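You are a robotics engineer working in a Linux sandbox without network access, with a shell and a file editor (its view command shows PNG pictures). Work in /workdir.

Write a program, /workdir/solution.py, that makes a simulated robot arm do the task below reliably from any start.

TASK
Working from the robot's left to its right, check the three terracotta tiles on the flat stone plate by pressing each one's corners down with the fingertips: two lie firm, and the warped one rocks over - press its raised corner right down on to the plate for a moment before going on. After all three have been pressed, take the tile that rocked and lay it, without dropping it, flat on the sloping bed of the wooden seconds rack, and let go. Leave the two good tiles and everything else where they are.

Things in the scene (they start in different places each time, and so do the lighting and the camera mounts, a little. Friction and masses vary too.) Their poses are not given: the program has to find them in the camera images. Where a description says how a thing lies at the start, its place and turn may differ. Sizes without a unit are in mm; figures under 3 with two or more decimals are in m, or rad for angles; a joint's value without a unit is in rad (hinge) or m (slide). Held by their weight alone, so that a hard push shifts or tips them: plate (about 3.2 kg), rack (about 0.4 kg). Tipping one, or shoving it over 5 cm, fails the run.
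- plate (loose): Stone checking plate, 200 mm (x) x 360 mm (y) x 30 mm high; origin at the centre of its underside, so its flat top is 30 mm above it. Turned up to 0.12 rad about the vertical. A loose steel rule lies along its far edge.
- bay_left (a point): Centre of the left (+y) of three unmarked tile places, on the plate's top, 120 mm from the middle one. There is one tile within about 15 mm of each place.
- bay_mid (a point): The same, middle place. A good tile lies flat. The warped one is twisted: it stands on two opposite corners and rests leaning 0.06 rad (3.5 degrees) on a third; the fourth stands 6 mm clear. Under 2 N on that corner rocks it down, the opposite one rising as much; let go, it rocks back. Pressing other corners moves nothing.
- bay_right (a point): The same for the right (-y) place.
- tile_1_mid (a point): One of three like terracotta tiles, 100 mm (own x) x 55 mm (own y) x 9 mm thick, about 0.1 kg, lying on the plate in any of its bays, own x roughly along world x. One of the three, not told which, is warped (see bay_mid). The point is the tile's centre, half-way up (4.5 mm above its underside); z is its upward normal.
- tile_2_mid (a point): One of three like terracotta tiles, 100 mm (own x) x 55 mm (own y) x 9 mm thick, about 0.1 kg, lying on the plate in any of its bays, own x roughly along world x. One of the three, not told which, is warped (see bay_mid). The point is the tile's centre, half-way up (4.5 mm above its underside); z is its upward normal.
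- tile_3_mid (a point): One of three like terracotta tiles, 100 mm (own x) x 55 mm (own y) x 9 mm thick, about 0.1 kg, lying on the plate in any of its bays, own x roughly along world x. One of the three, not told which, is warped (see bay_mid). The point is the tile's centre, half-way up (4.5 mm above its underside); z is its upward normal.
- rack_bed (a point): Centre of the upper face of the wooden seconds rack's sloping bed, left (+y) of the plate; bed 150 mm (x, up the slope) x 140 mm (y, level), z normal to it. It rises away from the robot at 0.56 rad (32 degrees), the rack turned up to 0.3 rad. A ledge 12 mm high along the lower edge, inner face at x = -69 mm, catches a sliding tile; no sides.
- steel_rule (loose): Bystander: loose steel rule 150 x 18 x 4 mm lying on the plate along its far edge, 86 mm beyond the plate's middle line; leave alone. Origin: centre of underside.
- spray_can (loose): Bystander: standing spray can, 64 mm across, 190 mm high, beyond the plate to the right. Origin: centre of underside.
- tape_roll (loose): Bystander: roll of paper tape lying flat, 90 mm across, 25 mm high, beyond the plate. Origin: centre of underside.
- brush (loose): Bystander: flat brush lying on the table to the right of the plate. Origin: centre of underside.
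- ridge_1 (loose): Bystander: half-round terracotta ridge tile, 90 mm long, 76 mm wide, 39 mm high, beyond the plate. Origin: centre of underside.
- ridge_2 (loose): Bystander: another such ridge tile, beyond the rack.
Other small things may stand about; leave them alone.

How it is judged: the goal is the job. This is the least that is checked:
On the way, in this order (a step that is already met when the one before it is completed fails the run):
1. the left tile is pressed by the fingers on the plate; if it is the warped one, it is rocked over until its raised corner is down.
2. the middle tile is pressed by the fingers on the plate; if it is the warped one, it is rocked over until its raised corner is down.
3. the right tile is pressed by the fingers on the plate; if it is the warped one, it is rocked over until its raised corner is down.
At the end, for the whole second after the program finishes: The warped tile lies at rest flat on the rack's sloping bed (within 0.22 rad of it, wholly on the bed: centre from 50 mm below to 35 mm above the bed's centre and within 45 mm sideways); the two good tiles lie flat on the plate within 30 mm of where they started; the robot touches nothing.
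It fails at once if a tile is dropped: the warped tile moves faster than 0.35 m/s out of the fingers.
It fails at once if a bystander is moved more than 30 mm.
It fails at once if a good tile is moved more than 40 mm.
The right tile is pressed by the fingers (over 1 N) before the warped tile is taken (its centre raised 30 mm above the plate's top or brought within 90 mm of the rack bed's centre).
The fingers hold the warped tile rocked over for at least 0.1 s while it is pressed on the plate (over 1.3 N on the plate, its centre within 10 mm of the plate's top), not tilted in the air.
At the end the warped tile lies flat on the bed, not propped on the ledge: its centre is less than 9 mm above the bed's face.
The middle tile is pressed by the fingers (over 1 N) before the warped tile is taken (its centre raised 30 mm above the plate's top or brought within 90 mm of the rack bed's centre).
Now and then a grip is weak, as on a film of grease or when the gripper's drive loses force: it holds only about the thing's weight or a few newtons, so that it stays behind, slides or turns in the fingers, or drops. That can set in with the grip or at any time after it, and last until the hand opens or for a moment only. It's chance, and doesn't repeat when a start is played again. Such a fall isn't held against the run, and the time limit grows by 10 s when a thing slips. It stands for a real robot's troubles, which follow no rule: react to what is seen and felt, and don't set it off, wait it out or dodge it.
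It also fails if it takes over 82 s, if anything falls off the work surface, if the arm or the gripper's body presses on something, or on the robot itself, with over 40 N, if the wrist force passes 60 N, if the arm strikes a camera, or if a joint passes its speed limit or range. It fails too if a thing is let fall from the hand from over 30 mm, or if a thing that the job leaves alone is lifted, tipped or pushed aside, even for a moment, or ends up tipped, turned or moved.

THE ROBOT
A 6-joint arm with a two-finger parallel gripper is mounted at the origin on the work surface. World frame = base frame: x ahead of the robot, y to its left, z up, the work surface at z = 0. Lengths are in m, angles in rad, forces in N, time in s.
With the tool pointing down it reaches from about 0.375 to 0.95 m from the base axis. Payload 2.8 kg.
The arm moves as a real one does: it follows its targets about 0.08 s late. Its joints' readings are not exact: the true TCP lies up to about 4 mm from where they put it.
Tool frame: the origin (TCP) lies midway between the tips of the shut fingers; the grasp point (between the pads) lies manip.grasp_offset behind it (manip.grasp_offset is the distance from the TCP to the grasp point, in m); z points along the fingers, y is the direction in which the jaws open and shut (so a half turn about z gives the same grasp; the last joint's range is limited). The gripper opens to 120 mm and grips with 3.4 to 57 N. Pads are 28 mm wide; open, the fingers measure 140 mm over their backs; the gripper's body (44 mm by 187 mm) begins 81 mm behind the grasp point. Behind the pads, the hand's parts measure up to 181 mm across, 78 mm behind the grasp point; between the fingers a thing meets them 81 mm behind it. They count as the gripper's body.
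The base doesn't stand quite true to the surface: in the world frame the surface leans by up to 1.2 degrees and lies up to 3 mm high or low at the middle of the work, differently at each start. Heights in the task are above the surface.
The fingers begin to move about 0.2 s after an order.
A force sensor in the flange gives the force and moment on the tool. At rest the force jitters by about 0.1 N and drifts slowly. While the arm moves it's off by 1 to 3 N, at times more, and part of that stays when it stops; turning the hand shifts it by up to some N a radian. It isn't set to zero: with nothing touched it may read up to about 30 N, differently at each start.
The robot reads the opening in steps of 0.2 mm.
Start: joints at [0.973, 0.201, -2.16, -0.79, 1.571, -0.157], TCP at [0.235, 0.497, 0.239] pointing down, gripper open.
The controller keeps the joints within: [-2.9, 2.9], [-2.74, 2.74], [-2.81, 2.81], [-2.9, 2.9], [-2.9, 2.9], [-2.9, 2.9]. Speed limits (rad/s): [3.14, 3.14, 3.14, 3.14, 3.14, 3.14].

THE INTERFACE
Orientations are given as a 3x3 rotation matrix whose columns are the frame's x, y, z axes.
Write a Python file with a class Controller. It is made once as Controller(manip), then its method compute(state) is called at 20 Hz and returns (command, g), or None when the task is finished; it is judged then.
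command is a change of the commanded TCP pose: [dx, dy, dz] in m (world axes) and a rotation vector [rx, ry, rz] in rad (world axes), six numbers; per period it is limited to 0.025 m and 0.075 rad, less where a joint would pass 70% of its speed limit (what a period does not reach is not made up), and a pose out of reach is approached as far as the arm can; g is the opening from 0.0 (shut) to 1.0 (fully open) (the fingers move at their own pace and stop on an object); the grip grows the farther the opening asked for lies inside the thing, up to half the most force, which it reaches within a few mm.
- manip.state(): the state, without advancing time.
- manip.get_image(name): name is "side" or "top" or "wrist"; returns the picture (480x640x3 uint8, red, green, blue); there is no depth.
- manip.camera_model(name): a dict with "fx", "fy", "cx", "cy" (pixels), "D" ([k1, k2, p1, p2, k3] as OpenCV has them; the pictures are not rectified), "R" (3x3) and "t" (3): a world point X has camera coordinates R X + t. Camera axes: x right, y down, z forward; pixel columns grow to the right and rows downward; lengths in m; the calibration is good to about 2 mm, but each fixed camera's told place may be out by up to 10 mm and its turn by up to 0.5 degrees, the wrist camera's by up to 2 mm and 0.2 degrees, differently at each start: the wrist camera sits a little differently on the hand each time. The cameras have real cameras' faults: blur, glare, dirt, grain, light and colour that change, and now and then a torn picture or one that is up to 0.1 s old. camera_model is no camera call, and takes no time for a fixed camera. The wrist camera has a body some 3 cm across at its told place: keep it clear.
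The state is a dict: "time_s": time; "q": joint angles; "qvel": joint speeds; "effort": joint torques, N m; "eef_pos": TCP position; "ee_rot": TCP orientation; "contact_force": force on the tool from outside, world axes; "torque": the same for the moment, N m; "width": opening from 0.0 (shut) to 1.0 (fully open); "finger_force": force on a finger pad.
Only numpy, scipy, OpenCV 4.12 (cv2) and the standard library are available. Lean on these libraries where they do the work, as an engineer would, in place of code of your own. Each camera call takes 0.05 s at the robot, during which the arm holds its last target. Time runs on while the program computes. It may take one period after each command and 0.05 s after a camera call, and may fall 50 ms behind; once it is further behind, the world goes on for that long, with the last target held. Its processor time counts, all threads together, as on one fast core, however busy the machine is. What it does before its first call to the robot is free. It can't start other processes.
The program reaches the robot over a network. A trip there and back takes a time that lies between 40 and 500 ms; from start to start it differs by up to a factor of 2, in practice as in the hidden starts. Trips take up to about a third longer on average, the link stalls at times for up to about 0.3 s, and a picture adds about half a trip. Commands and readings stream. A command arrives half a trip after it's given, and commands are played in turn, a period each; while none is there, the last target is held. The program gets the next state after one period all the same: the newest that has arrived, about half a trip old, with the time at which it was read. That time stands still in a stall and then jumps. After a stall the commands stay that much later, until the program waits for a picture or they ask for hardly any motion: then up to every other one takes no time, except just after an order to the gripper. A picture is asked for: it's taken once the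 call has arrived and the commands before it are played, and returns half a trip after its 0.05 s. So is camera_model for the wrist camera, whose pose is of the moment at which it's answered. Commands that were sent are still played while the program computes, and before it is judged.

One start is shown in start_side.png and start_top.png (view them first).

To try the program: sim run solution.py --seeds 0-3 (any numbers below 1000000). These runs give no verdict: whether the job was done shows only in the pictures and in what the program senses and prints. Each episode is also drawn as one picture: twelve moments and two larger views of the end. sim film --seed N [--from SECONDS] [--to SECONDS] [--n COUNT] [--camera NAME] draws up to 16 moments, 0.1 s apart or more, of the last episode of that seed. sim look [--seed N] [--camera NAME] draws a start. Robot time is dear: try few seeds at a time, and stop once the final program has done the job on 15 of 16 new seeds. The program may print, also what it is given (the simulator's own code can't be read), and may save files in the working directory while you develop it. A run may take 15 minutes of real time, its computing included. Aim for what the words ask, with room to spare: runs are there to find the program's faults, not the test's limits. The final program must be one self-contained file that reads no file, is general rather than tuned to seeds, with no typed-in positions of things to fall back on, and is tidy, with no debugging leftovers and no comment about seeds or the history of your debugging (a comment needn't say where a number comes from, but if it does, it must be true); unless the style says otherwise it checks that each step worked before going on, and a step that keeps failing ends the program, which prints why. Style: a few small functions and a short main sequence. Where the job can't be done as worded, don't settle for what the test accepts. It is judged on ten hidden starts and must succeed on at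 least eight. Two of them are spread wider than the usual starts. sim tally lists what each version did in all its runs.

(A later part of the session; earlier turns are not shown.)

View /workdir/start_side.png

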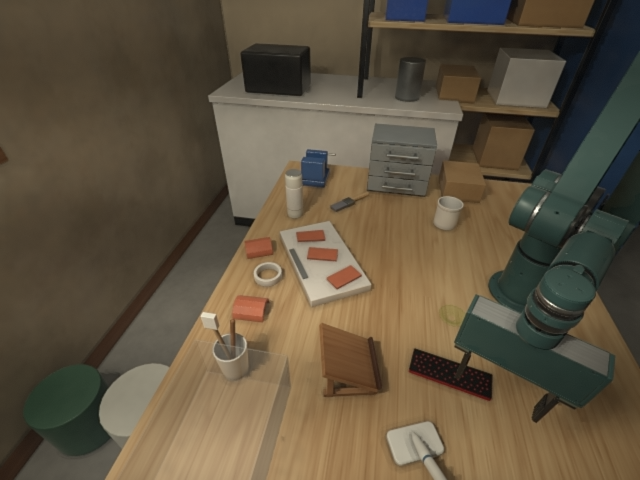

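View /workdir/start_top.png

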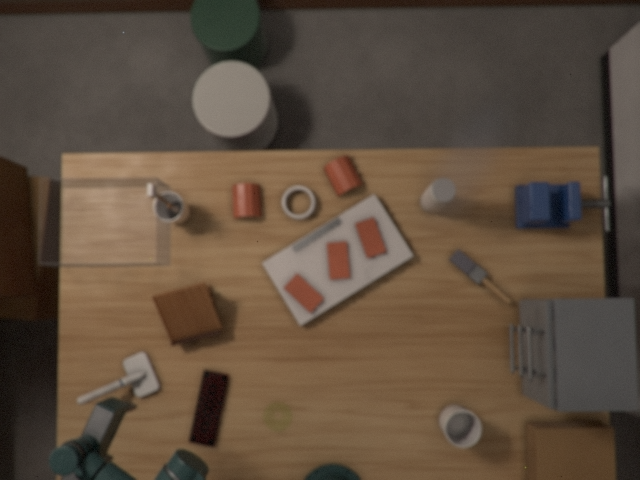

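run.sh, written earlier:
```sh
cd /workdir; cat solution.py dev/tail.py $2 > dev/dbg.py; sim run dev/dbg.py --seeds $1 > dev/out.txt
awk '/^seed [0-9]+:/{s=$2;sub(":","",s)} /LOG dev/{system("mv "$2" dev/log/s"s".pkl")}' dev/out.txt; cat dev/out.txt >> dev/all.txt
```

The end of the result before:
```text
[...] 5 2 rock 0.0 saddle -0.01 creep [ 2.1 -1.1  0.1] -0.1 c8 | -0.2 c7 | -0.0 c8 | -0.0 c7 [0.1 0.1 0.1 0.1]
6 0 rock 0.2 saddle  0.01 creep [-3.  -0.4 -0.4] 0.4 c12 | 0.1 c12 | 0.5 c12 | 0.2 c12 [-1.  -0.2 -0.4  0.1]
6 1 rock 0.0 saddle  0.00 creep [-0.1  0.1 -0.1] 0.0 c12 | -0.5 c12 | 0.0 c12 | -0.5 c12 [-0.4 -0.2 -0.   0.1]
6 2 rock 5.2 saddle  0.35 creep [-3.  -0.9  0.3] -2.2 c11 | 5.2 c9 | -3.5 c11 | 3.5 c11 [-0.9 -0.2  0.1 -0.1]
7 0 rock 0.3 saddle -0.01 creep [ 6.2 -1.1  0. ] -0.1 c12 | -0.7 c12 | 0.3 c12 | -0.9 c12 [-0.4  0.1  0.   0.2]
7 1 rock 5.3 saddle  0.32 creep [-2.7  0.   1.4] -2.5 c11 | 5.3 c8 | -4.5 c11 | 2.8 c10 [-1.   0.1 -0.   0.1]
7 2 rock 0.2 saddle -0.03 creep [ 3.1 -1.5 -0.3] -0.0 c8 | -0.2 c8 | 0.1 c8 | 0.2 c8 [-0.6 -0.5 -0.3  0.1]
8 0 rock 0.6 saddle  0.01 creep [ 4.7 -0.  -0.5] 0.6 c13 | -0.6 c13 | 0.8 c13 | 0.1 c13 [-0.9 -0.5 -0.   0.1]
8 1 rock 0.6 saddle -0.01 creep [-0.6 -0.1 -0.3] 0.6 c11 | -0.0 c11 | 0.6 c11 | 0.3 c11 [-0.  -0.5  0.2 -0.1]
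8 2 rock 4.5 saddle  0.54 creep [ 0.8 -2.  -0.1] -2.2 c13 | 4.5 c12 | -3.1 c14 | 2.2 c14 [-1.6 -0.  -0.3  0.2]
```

```bash
cd /workdir; grep drawn dev/out.txt; python3 dev/show.py 3:1,19,20 6:1,19,20 7:1,19,20 8:1,19,20; cp $(grep "seed 5 drawn" dev/out.txt | awk '{print $NF}') dev/b.png
```

View /workdir/dev/a.png

View /workdir/dev/b.png

```text
seed 3 drawn, picture: /workdir/pics/film_16_3.png
seed 4 drawn, picture: /workdir/pics/film_16_4.png
seed 5 drawn, picture: /workdir/pics/film_16_5.png
seed 6 drawn, picture: /workdir/pics/film_16_6.png
seed 7 drawn, picture: /workdir/pics/film_16_7.png
seed 8 drawn, picture: /workdir/pics/film_16_8.png
```

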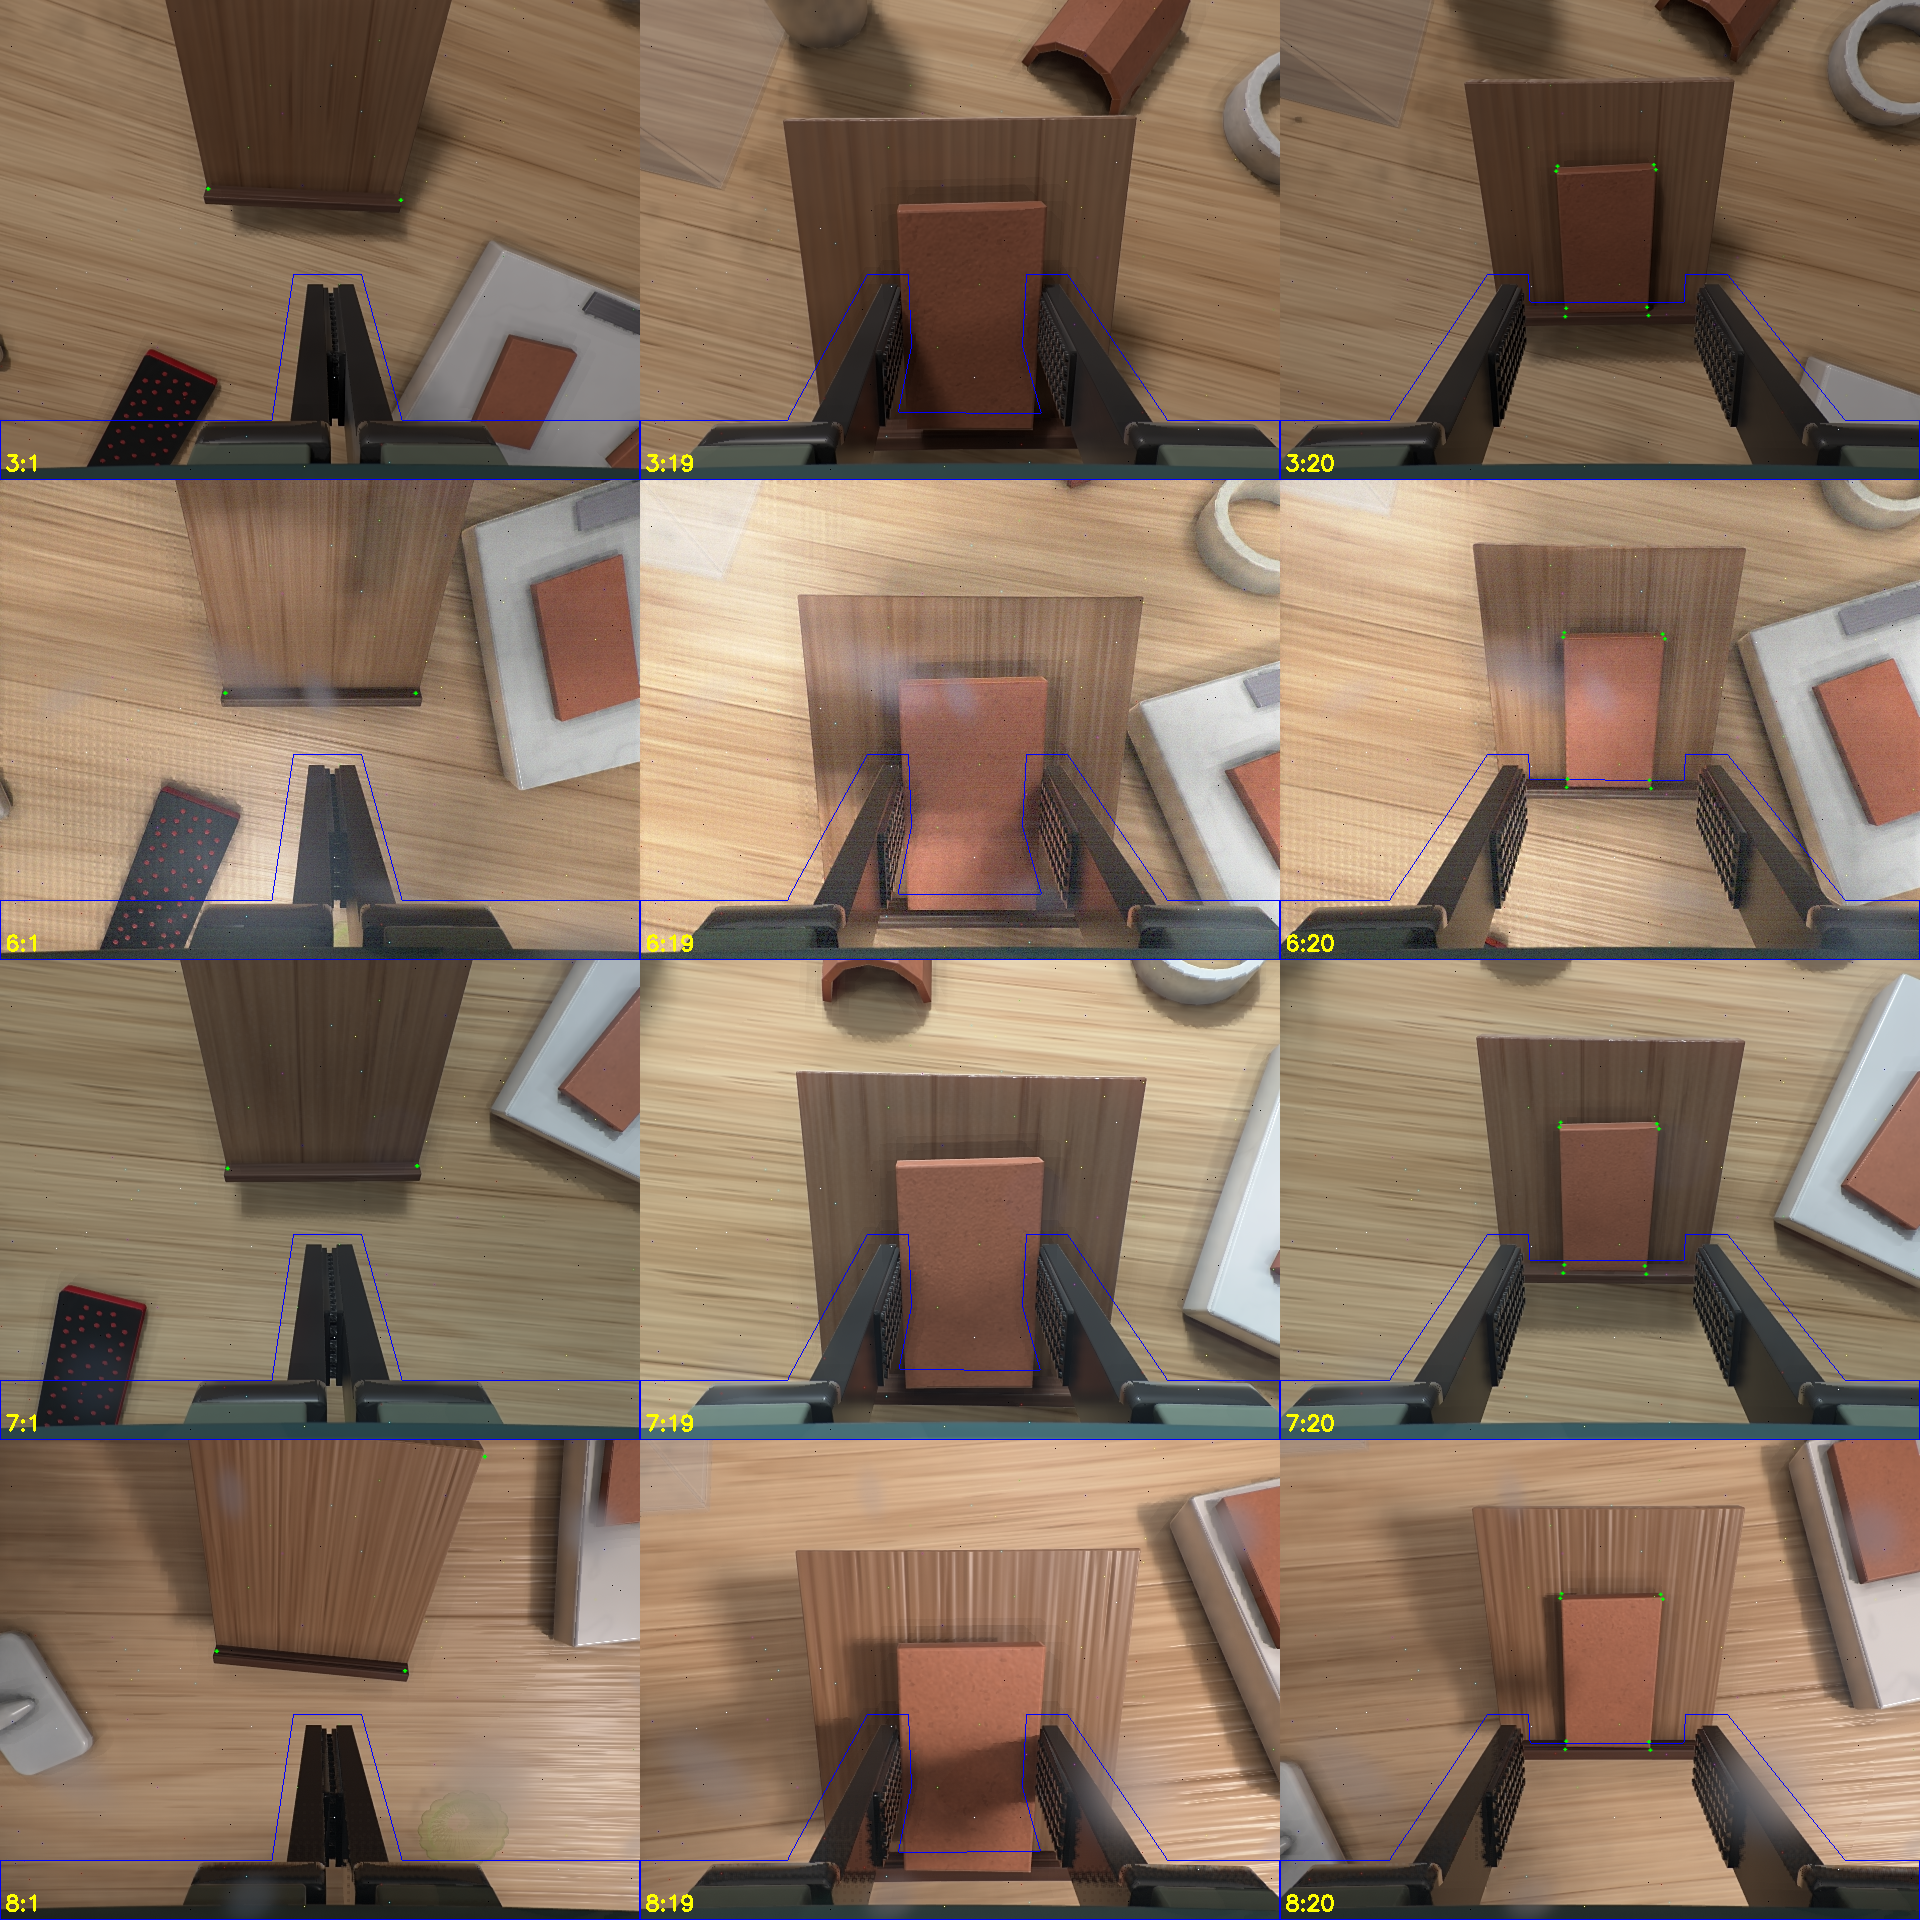

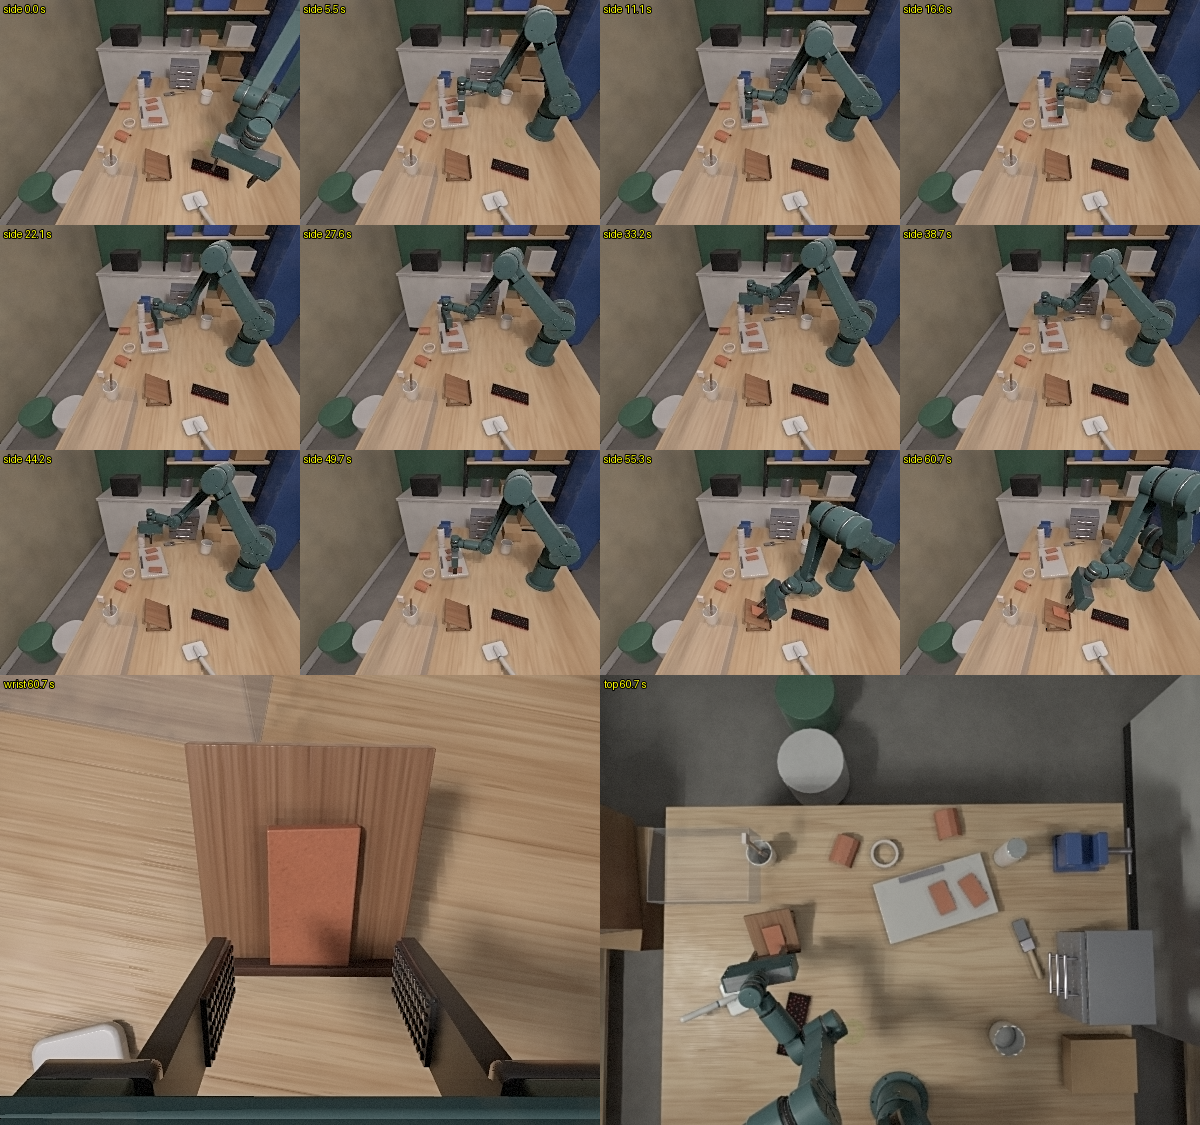

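```bash
cd /workdir; cat > dev/t7.py <<'E'
import sys;sys.path.insert(0,'dev')
from show import *
for s in sys.argv[1:]:
    L,V,E=load(s);e=[e for e in E if e[1]=='see_bed'][-1];g=Pose(*e[2][0]);v=V[e[0]];b=Pose(*e[3])
    near=g.p+turn(yaw_of(g.R),SLOPE)@LEDGE;o=''
    for col in (-4*(LIGHT+WARM),10*CLAY-3*LIGHT-6*WARM,20*CLAY-3*LIGHT-8*WARM,15*CLAY-2*LIGHT):
        r=list(islice(rectangles(v,col,(.0127,.14),near,.05,fan(g.R,.24,.015),.001,.005,least=0),40))
        d=(r[0][1].p-b.p-b.R@LEDGE)@g.R
        alt=max([x[0] for x in r if abs((x[1].p-r[0][1].p)@r[0][1].R[:,0])>.006]+[0])
        o+=' | %.2f/%.2f %s'%(r[0][0],alt,d[:2]*1000)
    print(s,o)
E
OMP_NUM_THREADS=1 python3 dev/t7.py 0 1 2 3 4 5 6 7 8
for s in {48..95}; do f=$(sim look --seed $s --camera top | cut -d' ' -f2); cp $f dev/top/$s.png; done
cat > dev/t8.py <<'E'
import sys;sys.path.insert(0,'dev')
from show import *
c=pickle.load(open('dev/cams.pkl','rb'))['top'];out=[]
def rect(im,v,r,size,col=(0,255,0)):
    P=r.p+np.array([[1,1,0],[1,-1,0],[-1,-1,0],[-1,1,0]])*np.r_[size[:2],0]/2@r.R.T
    cv2.polylines(im,[(v.project(P)*16).astype(np.int32)],True,col,1,cv2.LINE_AA,4)
for i in range(96):
    im=cv2.imread(f'dev/top/{i}.png');v=View(im[...,::-1].copy(),c,camera_pose(c));S=survey(v)
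    if S is None or not S.racks: print(i,'NONE');continue
    for t in S.tiles: rect(im,v,t,TILE)
    rect(im,v,S.racks[0],(.135,.145))
    for k in S.cans: rect(im,v,Pose(k,np.eye(3)),(.064,.064),(255,0,0))
    t=S.tiles[2];R=pressing_frame(t,S.cans);r=S.racks[0];w=np.hypot(*(r.p-r.R@[.313,0,0])[:2])
    a,b=clearance(t.p+CORNERS@t.R.T,R,S.cans),clearance([t.p],t.R,S.cans)
    if a<.029 or b<.03 or w<.24: print(i,'press %.3f grasp %.3f wrist %.3f'%(a,b,w))
    if i>=48 or i in(18,35,4,26,25,14): out.append(cv2.resize(im[150:380,160:510],None,fx=.9,fy=.9))
mont(out,6)
E
OMP_NUM_THREADS=1 python3 dev/t8.py
```

View /workdir/dev/a.png

```text
0  | 0.73/0.25 [-0.  0.] | 0.74/0.21 [-0.  0.] | 0.78/0.22 [-0.  0.] | 0.65/0.20 [1.1 0.1]
1  | 0.67/0.21 [-0.  0.] | 0.79/0.21 [-0.  0.] | 0.85/0.26 [-0.  0.] | 0.82/0.25 [-0.  0.]
2  | 0.60/0.18 [-0.  0.] | 0.69/0.20 [0.1 1. ] | 0.76/0.22 [0.1 1. ] | 0.61/0.17 [1.1 0.9]
3  | 0.40/0.24 [-0. -0.] | 0.59/0.16 [-1.2  1.3] | 0.70/0.18 [-1.2  1.3] | 0.53/0.21 [-1.2  1.3]
4  | 0.67/0.25 [0. 0.] | 0.70/0.16 [ 1.  -0.1] | 0.76/0.18 [ 1.  -0.1] | 0.71/0.25 [0. 0.]
5  | 0.74/0.18 [-0.  0.] | 0.76/0.16 [-0.  0.] | 0.80/0.18 [-0.  0.] | 0.72/0.23 [-0.  0.]
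6  | 0.60/0.20 [0. 0.] | 0.61/0.29 [ 0. -1.] | 0.62/0.27 [ 0. -1.] | 0.34/0.22 [ 0. -1.]
7  | 0.38/0.25 [0. 0.] | 0.52/0.21 [0. 0.] | 0.61/0.25 [-1.  1.] | 0.40/0.23 [0. 0.]
8  | 0.73/0.25 [-0. -0.] | 0.77/0.17 [ 1.  -0.1] | 0.82/0.19 [ 1.  -0.1] | 0.75/0.20 [ 1.  -0.1]
1 press 0.034 grasp 0.041 wrist 0.229
5 press 0.032 grasp 0.024 wrist 0.391
24 press 0.034 grasp 0.030 wrist 0.337
28 press 0.036 grasp 0.016 wrist 0.258
30 press 0.042 grasp 0.017 wrist 0.237
37 press 0.042 grasp 0.034 wrist 0.219
46 press 0.036 grasp 0.001 wrist 0.360
48 press 0.039 grasp 0.016 wrist 0.293
56 press 0.039 grasp -0.010 wrist 0.373
60 press 0.053 grasp 0.095 wrist 0.178
66 press 0.043 grasp 0.082 wrist 0.237
84 press 0.027 grasp 0.033 wrist 0.432
95 press 0.032 grasp 0.029 wrist 0.338
```

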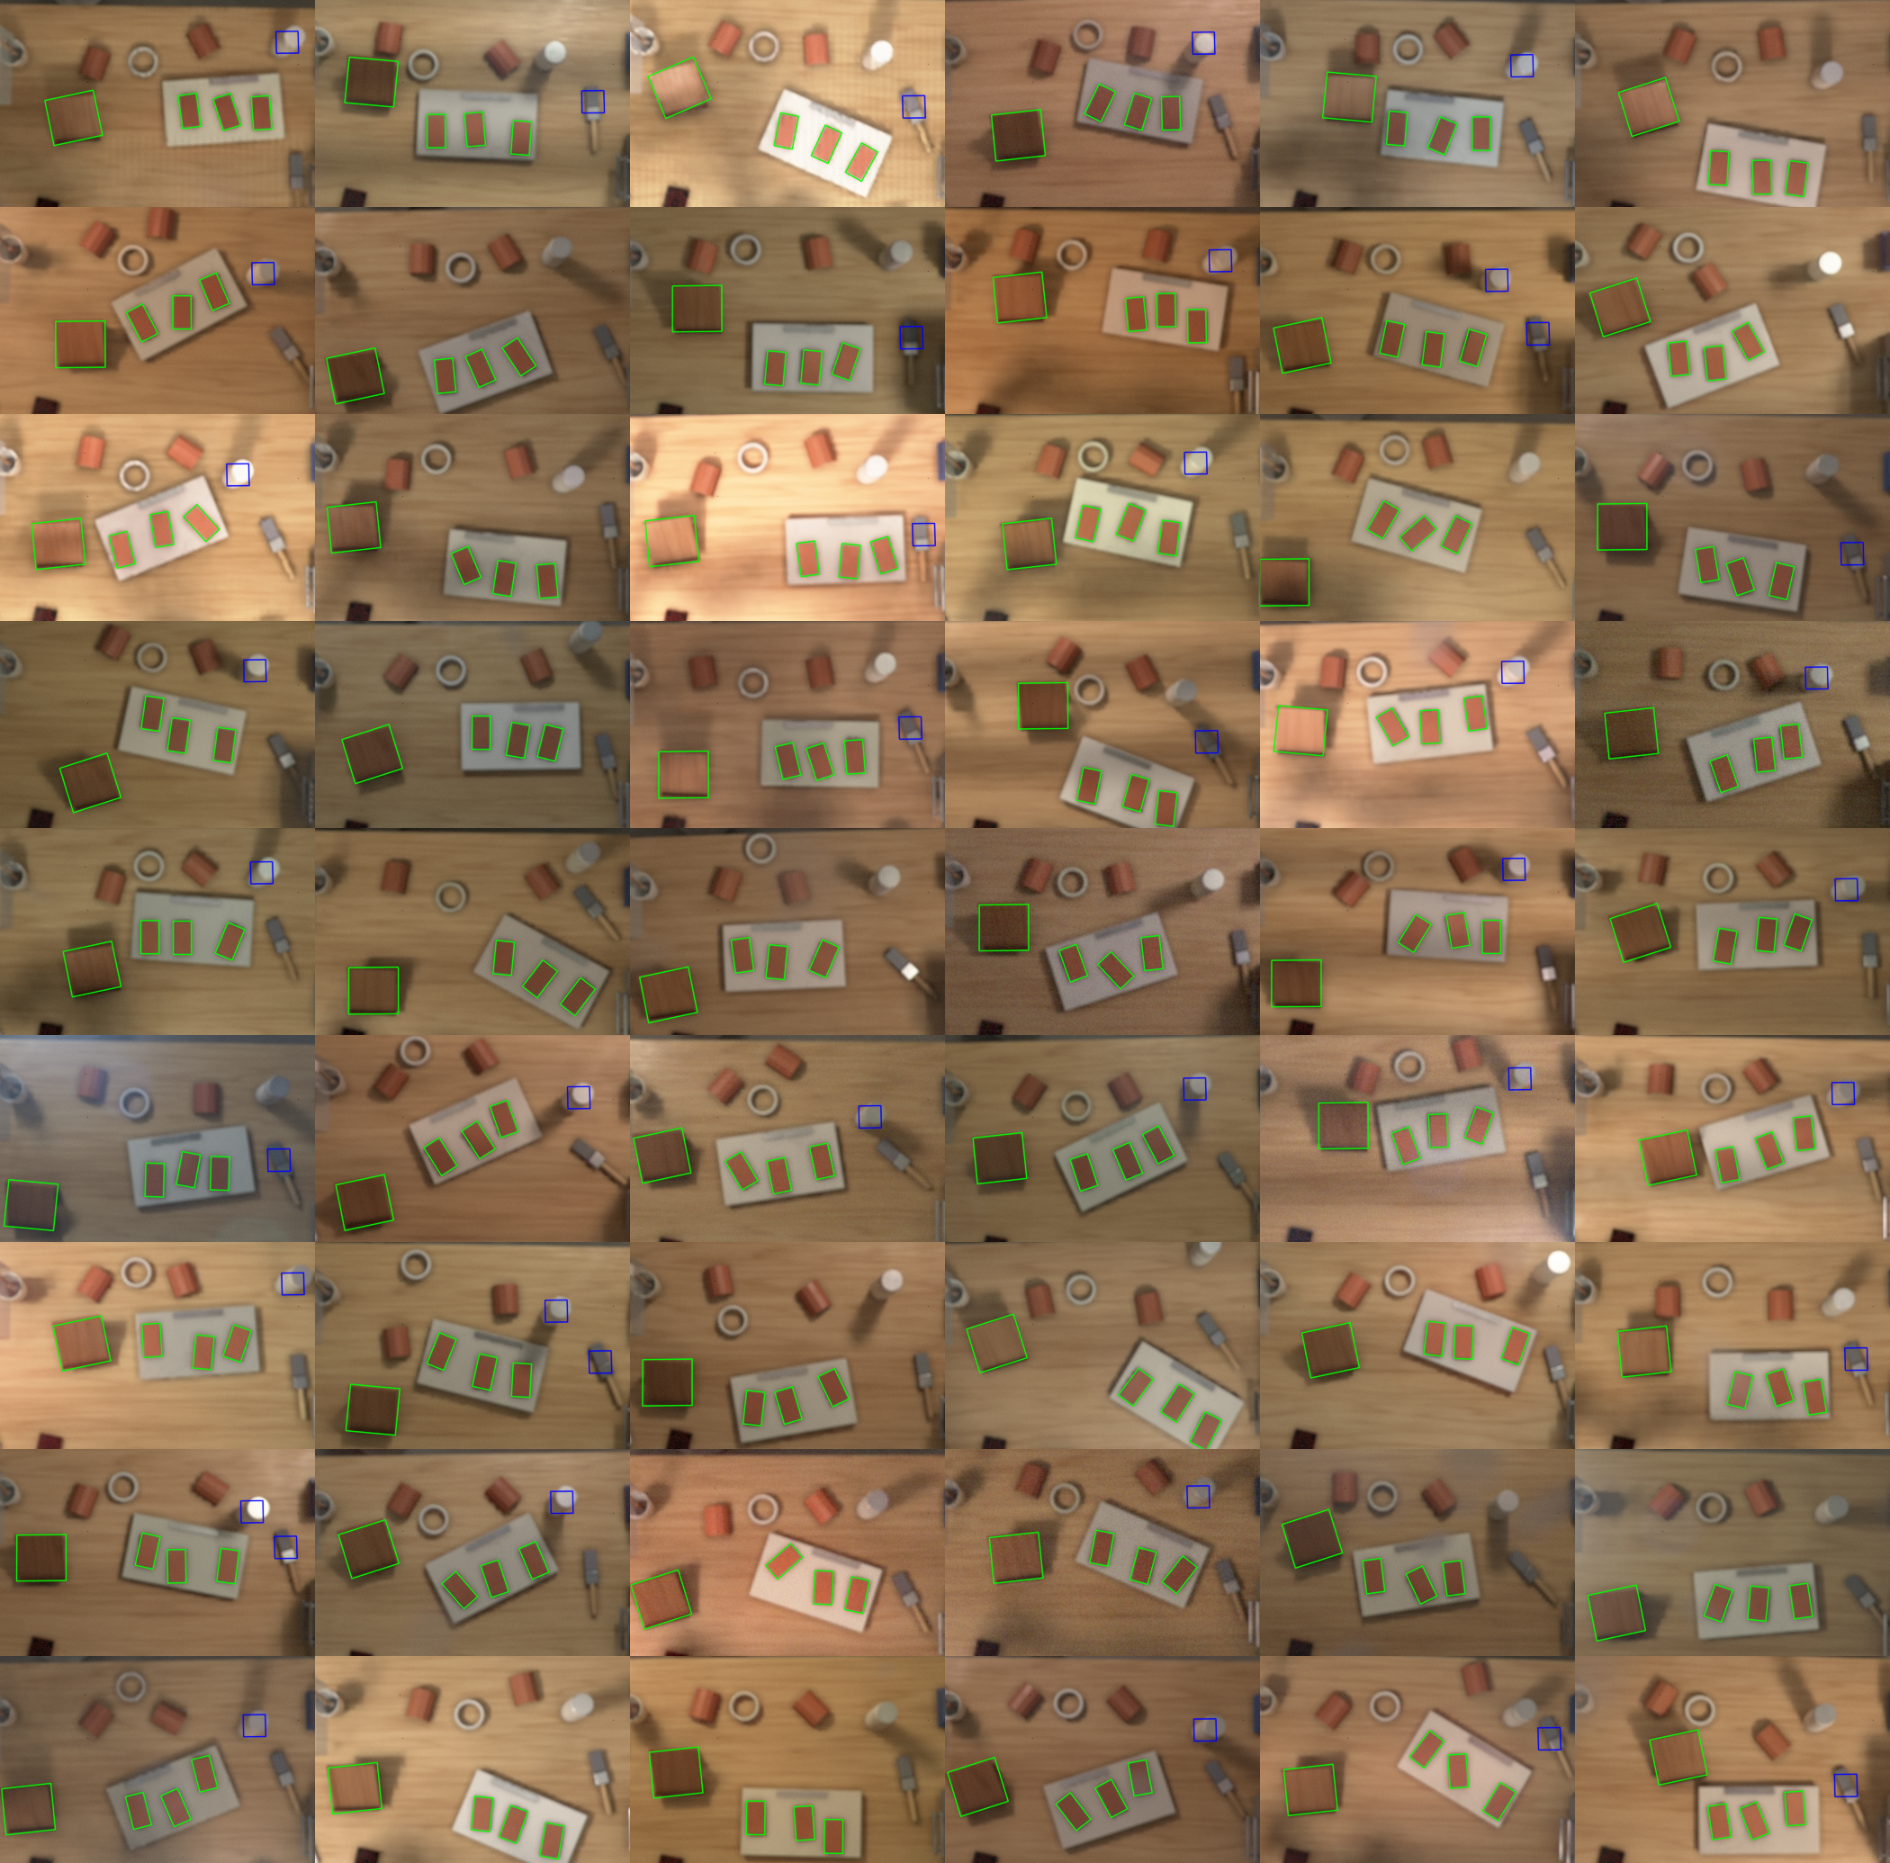

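```bash
cd /workdir; PYTHONPATH=dev python3 - <<'E'
from ed import *
rep('''    ledge = best(rectangles(view, -4 * (LIGHT + WARM), (0.0127, 0.140), near, 0.05, fan(guess.R, 0.24, 0.015),
                            0.001, 0.005, least=0.3))''','''    ledge = best(rectangles(view, 20 * CLAY - 8 * WARM - 3 * LIGHT, (0.0127, 0.140), near, 0.05,
                            fan(guess.R, 0.24, 0.015), 0.001, 0.005, least=0.36))''')
rep('abs(slip.R[2, 0]) > 0.06:\n','abs(slip.R[2, 0]) > 0.12:\n')
rep('''        if abs(slip.p[0]) > 0.003 or abs(slip.R[2, 0]) > 0.12:
            print("the tile has moved in the fingers")
            return compose(held, Pose(slip.p * [1, 0, 0], turn(0, np.arcsin(slip.R[2, 0]))))
''','''        pitch = np.arcsin(slip.R[2, 0])     # too noisy to act on when small
        held = compose(held, Pose(slip.p * [1, 0, 0], turn(0, pitch if abs(pitch) > 0.12 else 0)))
''')
rep('AT_LEDGE + 0.035, 0.06)','AT_LEDGE + 0.045, 0.07)')
fn('job','''
def rack_tile(arm, guess, good, cans, bed, sight):
    """Move the tile to the rack until it is seen to lie there, fetching it again if it slips."""
    arm.opening, deadline = STRADDLE, TIME_LIMIT
    while arm.state["time_s"] < deadline - 3.5:
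        tile = yield from measure_tile(arm, guess, turn(yaw_of(guess.R), guess.R[2, 0] * 0.7), bed)
        if tile is None:
            guess = yield from search(arm, bed, good)
            continue
        if lies_on(tile, bed):
            return
        if arm.state["time_s"] > deadline - 10:
            break
        held = yield from pick(arm, tile, bed, cans)
        if held:
            held = yield from carry(arm, held, bed)
            bed = (yield from lay(arm, held, bed, sight)) if held else bed
            if not arm.holds_tile():
                print("the tile slipped from the fingers")
                deadline = TIME_LIMIT + SLIP_TIME
        yield from arm.jaws(STRADDLE)
        yield from arm.move(arm.target.p + 0.01 * arm.target.R[:, 2] + 0.015 * UP)
        if held:
            guess = compose(bed, Pose([AT_LEDGE, 0, TILE[2] / 2], np.eye(3)))
        elif np.linalg.norm((arm.pose.p - tile.p)[:2]) < 0.04:
            guess = tile
        else:
            guess = yield from search(arm, bed, good)
    raise Failure("time is up, and the tile has not been seen lying on the rack")


def job(arm):
    scene = yield from find_layout(arm)
    bed, sight = yield from measure_rack(arm, scene.racks)
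    tiles, warped, bench = yield from check_tiles(arm, scene, bed)
    # What was felt and seen at the tiles corrects the rack for the bench's lean, and the top camera's error.
    bed = Pose(bed.p + sight / sight[2] * (bench @ [*bed.p[:2], 1]), bed.R)
    cans = [can + tiles[2].p - scene.tiles[2].p for can in scene.cans]
    yield from rack_tile(arm, tiles[warped], tiles[:warped] + tiles[warped + 1:], cans, bed, sight)
    print("the warped tile lies on the rack")
''')
save()
E
cat > dev/brief.sh <<'E'
awk '/^seed [0-9]+:/{p=0} /right tile/{p=1} p||/^seed|peaks|tile:|stopped|rror|see None/' /workdir/dev/out.txt | grep -v -E "LOG|drawn|check_tiles|touch False" 
E
bash dev/run.sh 60,28,82,11,41; bash dev/brief.sh
```

```text
seed 60: ran (60.82 s, 0.33 s of it while the program computed)
  peaks (forces smoothed over 0.04 s; joint_speed as a share of its limit): {'wrist_N': 14.79, 'joint_speed': 0.42}
    left tile: seen to rock by 6.2 mm, felt to be warped by 5.8 mm
    middle tile: seen to rock by 0.4 mm, felt to be warped by 0.2 mm
    right tile: seen to rock by 0.7 mm, felt to be warped by 0.0 mm
    45.8 see <[646.7 -22.8  34.6] ypr[-179.9    0.     0. ]> pic17
    48.3 touch True tcp [646.7 -22.7  33.1] w 71.1 ff 5.4
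    48.8 pick <[-0.8  0.   1.6] ypr[   0.2 -200.4   -1.2]> tcp [647.3 -22.5  33.3] w 54.6 ff 30.7
    49.0 see <[-3.  -2.   1.1] ypr[   0.1 -245.3   -1.2]> pic18
    53.2 see <[-2.9 -2.5  1.2] ypr[   7.  -226.7   -2.7]> pic19
    53.2 carry <[-0.8  0.   1.6] ypr[   0.2 -200.4   -1.2]> tcp [419.8 151.7  90.6] w 54.6 ff 28.5
    55.1 touch True tcp [427.6 154.9  74.1] w 54.6 ff 31.3
    55.8 lay <[435.3 156.6  75.7] ypr[ 255. -560.   -0.]> pic19
    stopped: the hand cannot reach [0.4 0.1 0.1]
seed 28: ran (58.15 s, 0.29 s of it while the program computed)
  peaks (forces smoothed over 0.04 s; joint_speed as a share of its limit): {'wrist_N': 16.02, 'joint_speed': 0.49}
    left tile: seen to rock by 0.5 mm, felt to be warped by 0.3 mm
    middle tile: seen to rock by 4.9 mm, felt to be warped by 4.9 mm
    right tile: seen to rock by 0.2 mm, felt to be warped by 0.5 mm
    44.5 see <[579.8 -76.9  35.6] ypr[613.   0.   0.]> pic17
    47.1 touch True tcp [579.7 -76.6  32.7] w 70.8 ff 6.3
    47.6 pick <[-0.4 -0.   4.5] ypr[-0.1  1.1  2.5]> tcp [580.5 -77.1  32.7] w 54.6 ff 30.0
    47.9 see <[-1.1 -0.5  4.5] ypr[ 7.  -6.7  2.5]> pic18
    51.8 see <[-0.7 -0.7  4.5] ypr[11.1  0.5  2.5]> pic19
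    51.8 carry <[-0.  -0.   4.5] ypr[-0.1  1.1  2.5]> tcp [520.6 210.8  88.2] w 54.6 ff 28.5
    54.0 touch True tcp [528.2 213.7  75.7] w 54.6 ff 30.0
    54.4 lay <[535.  214.4  79.9] ypr[ 185. -560.   -0.]> pic19
    56.8 see <[515.4 210.4  71. ] ypr[ 199.7 -560.    -7.8]> pic20
    the warped tile lies on the rack
seed 82: ran (59.05 s, 0.3 s of it while the program computed)
  peaks (forces smoothed over 0.04 s; joint_speed as a share of its limit): {'wrist_N': 10.81, 'joint_speed': 0.33}
    left tile: seen to rock by 3.6 mm, felt to be warped by 2.8 mm
    middle tile: seen to rock by 0.9 mm, felt to be warped by 0.3 mm
    right tile: seen to rock by 0.6 mm, felt to be warped by 0.4 mm
    44.5 see <[636.4 -79.8  37.2] ypr[-106.8    0.     0. ]> pic17
    47.7 touch True tcp [636.6 -79.8  31.6] w 71.1 ff 4.4
    48.2 pick <[-0.5  0.   4.5] ypr[-1.1  2.8 -3.9]> tcp [637.1 -78.2  31.5] w 54.6 ff 29.9
    48.5 see <[-1.3 -0.6  4.5] ypr[  9.  -17.1  -4. ]> pic18
    52.6 see <[-1.  -0.5  4.5] ypr[  8.1 -31.5  -4.1]> pic19
    52.6 carry <[-0.2  0.   4.5] ypr[-1.1  2.8 -3.9]> tcp [577.8 231.5  91.2] w 54.6 ff 28.5
    54.9 touch True tcp [586.6 233.6  77.7] w 54.6 ff 31.0
    55.4 lay <[591.9 234.2  81. ] ypr[ 215. -560.    0.]> pic19
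    57.7 see <[574.2 229.2  77.9] ypr[ 210.  -560.     2.6]> pic20
    the warped tile lies on the rack
seed 11: ran (60.68 s, 0.28 s of it while the program computed)
  peaks (forces smoothed over 0.04 s; joint_speed as a share of its limit): {'wrist_N': 9.84, 'joint_speed': 0.29}
    left tile: seen to rock by 5.0 mm, felt to be warped by 7.0 mm
    middle tile: seen to rock by 0.7 mm, felt to be warped by 0.1 mm
    right tile: seen to rock by 0.9 mm, felt to be warped by 0.4 mm
    46.6 see <[ 651.  -119.8   31. ] ypr[-750.3    0.     0. ]> pic17
    49.3 touch True tcp [ 651.5 -120.5   28.7] w 71.1 ff 2.7
    49.8 pick <[-0.7  0.   4.5] ypr[ 0.   0.6 -1. ]> tcp [ 651.7 -120.    28.7] w 54.6 ff 29.7
    50.0 see <[-1.7 -1.9  4.5] ypr[ 8.1  4.1 -1. ]> pic18
    54.1 see <[-1.1 -1.9  4.5] ypr[  8.1 -23.   -1.1]> pic19
    54.1 carry <[-0.1  0.   4.5] ypr[ 0.   0.6 -1. ]> tcp [649.1 271.2  83.3] w 54.6 ff 28.5
    56.6 touch True tcp [658.  273.5  67.7] w 54.6 ff 29.2
    57.1 lay <[663.4 273.8  71.1] ypr[ 140. -560.   -0.]> pic19
    59.3 see <[644.6 268.7  65.6] ypr[ 153.2 -560.    -7. ]> pic20
    the warped tile lies on the rack
seed 41: ran (60.37 s, 0.31 s of it while the program computed)
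  peaks (forces smoothed over 0.04 s; joint_speed as a share of its limit): {'wrist_N': 12.32, 'joint_speed': 0.52}
    left tile: seen to rock by 3.1 mm, felt to be warped by 5.1 mm
    middle tile: seen to rock by 1.4 mm, felt to be warped by 0.2 mm
    right tile: seen to rock by 0.1 mm, felt to be warped by 0.2 mm
    46.2 see <[619.3  31.3  37.7] ypr[181.5   0.    0. ]> pic17
    49.4 touch True tcp [619.5  32.   32.4] w 71.1 ff 4.2
    49.9 pick <[-0.6  0.   4.5] ypr[-0.7  2.4 -0.1]> tcp [619.8  32.   32.3] w 54.6 ff 30.8
    50.1 see <[-0.8 -1.1  4.5] ypr[  2.  -36.9  -0.1]> pic18
    54.0 see <[-0.  -1.4  4.5] ypr[  4.8 -61.5  -0.2]> pic19
    54.0 carry <[0.2 0.  4.5] ypr[-0.7  2.4 -0.1]> tcp [519.2 302.2  81.9] w 54.6 ff 28.5
    56.1 touch True tcp [527.  303.   68.9] w 54.6 ff 28.5
    56.6 lay <[533.9 302.5  73.2] ypr[  25. -560.   -0.]> pic19
    59.0 see <[513.6 301.3  69.1] ypr[  43.6 -559.9   -9.9]> pic20
    the warped tile lies on the rack
5 run
```

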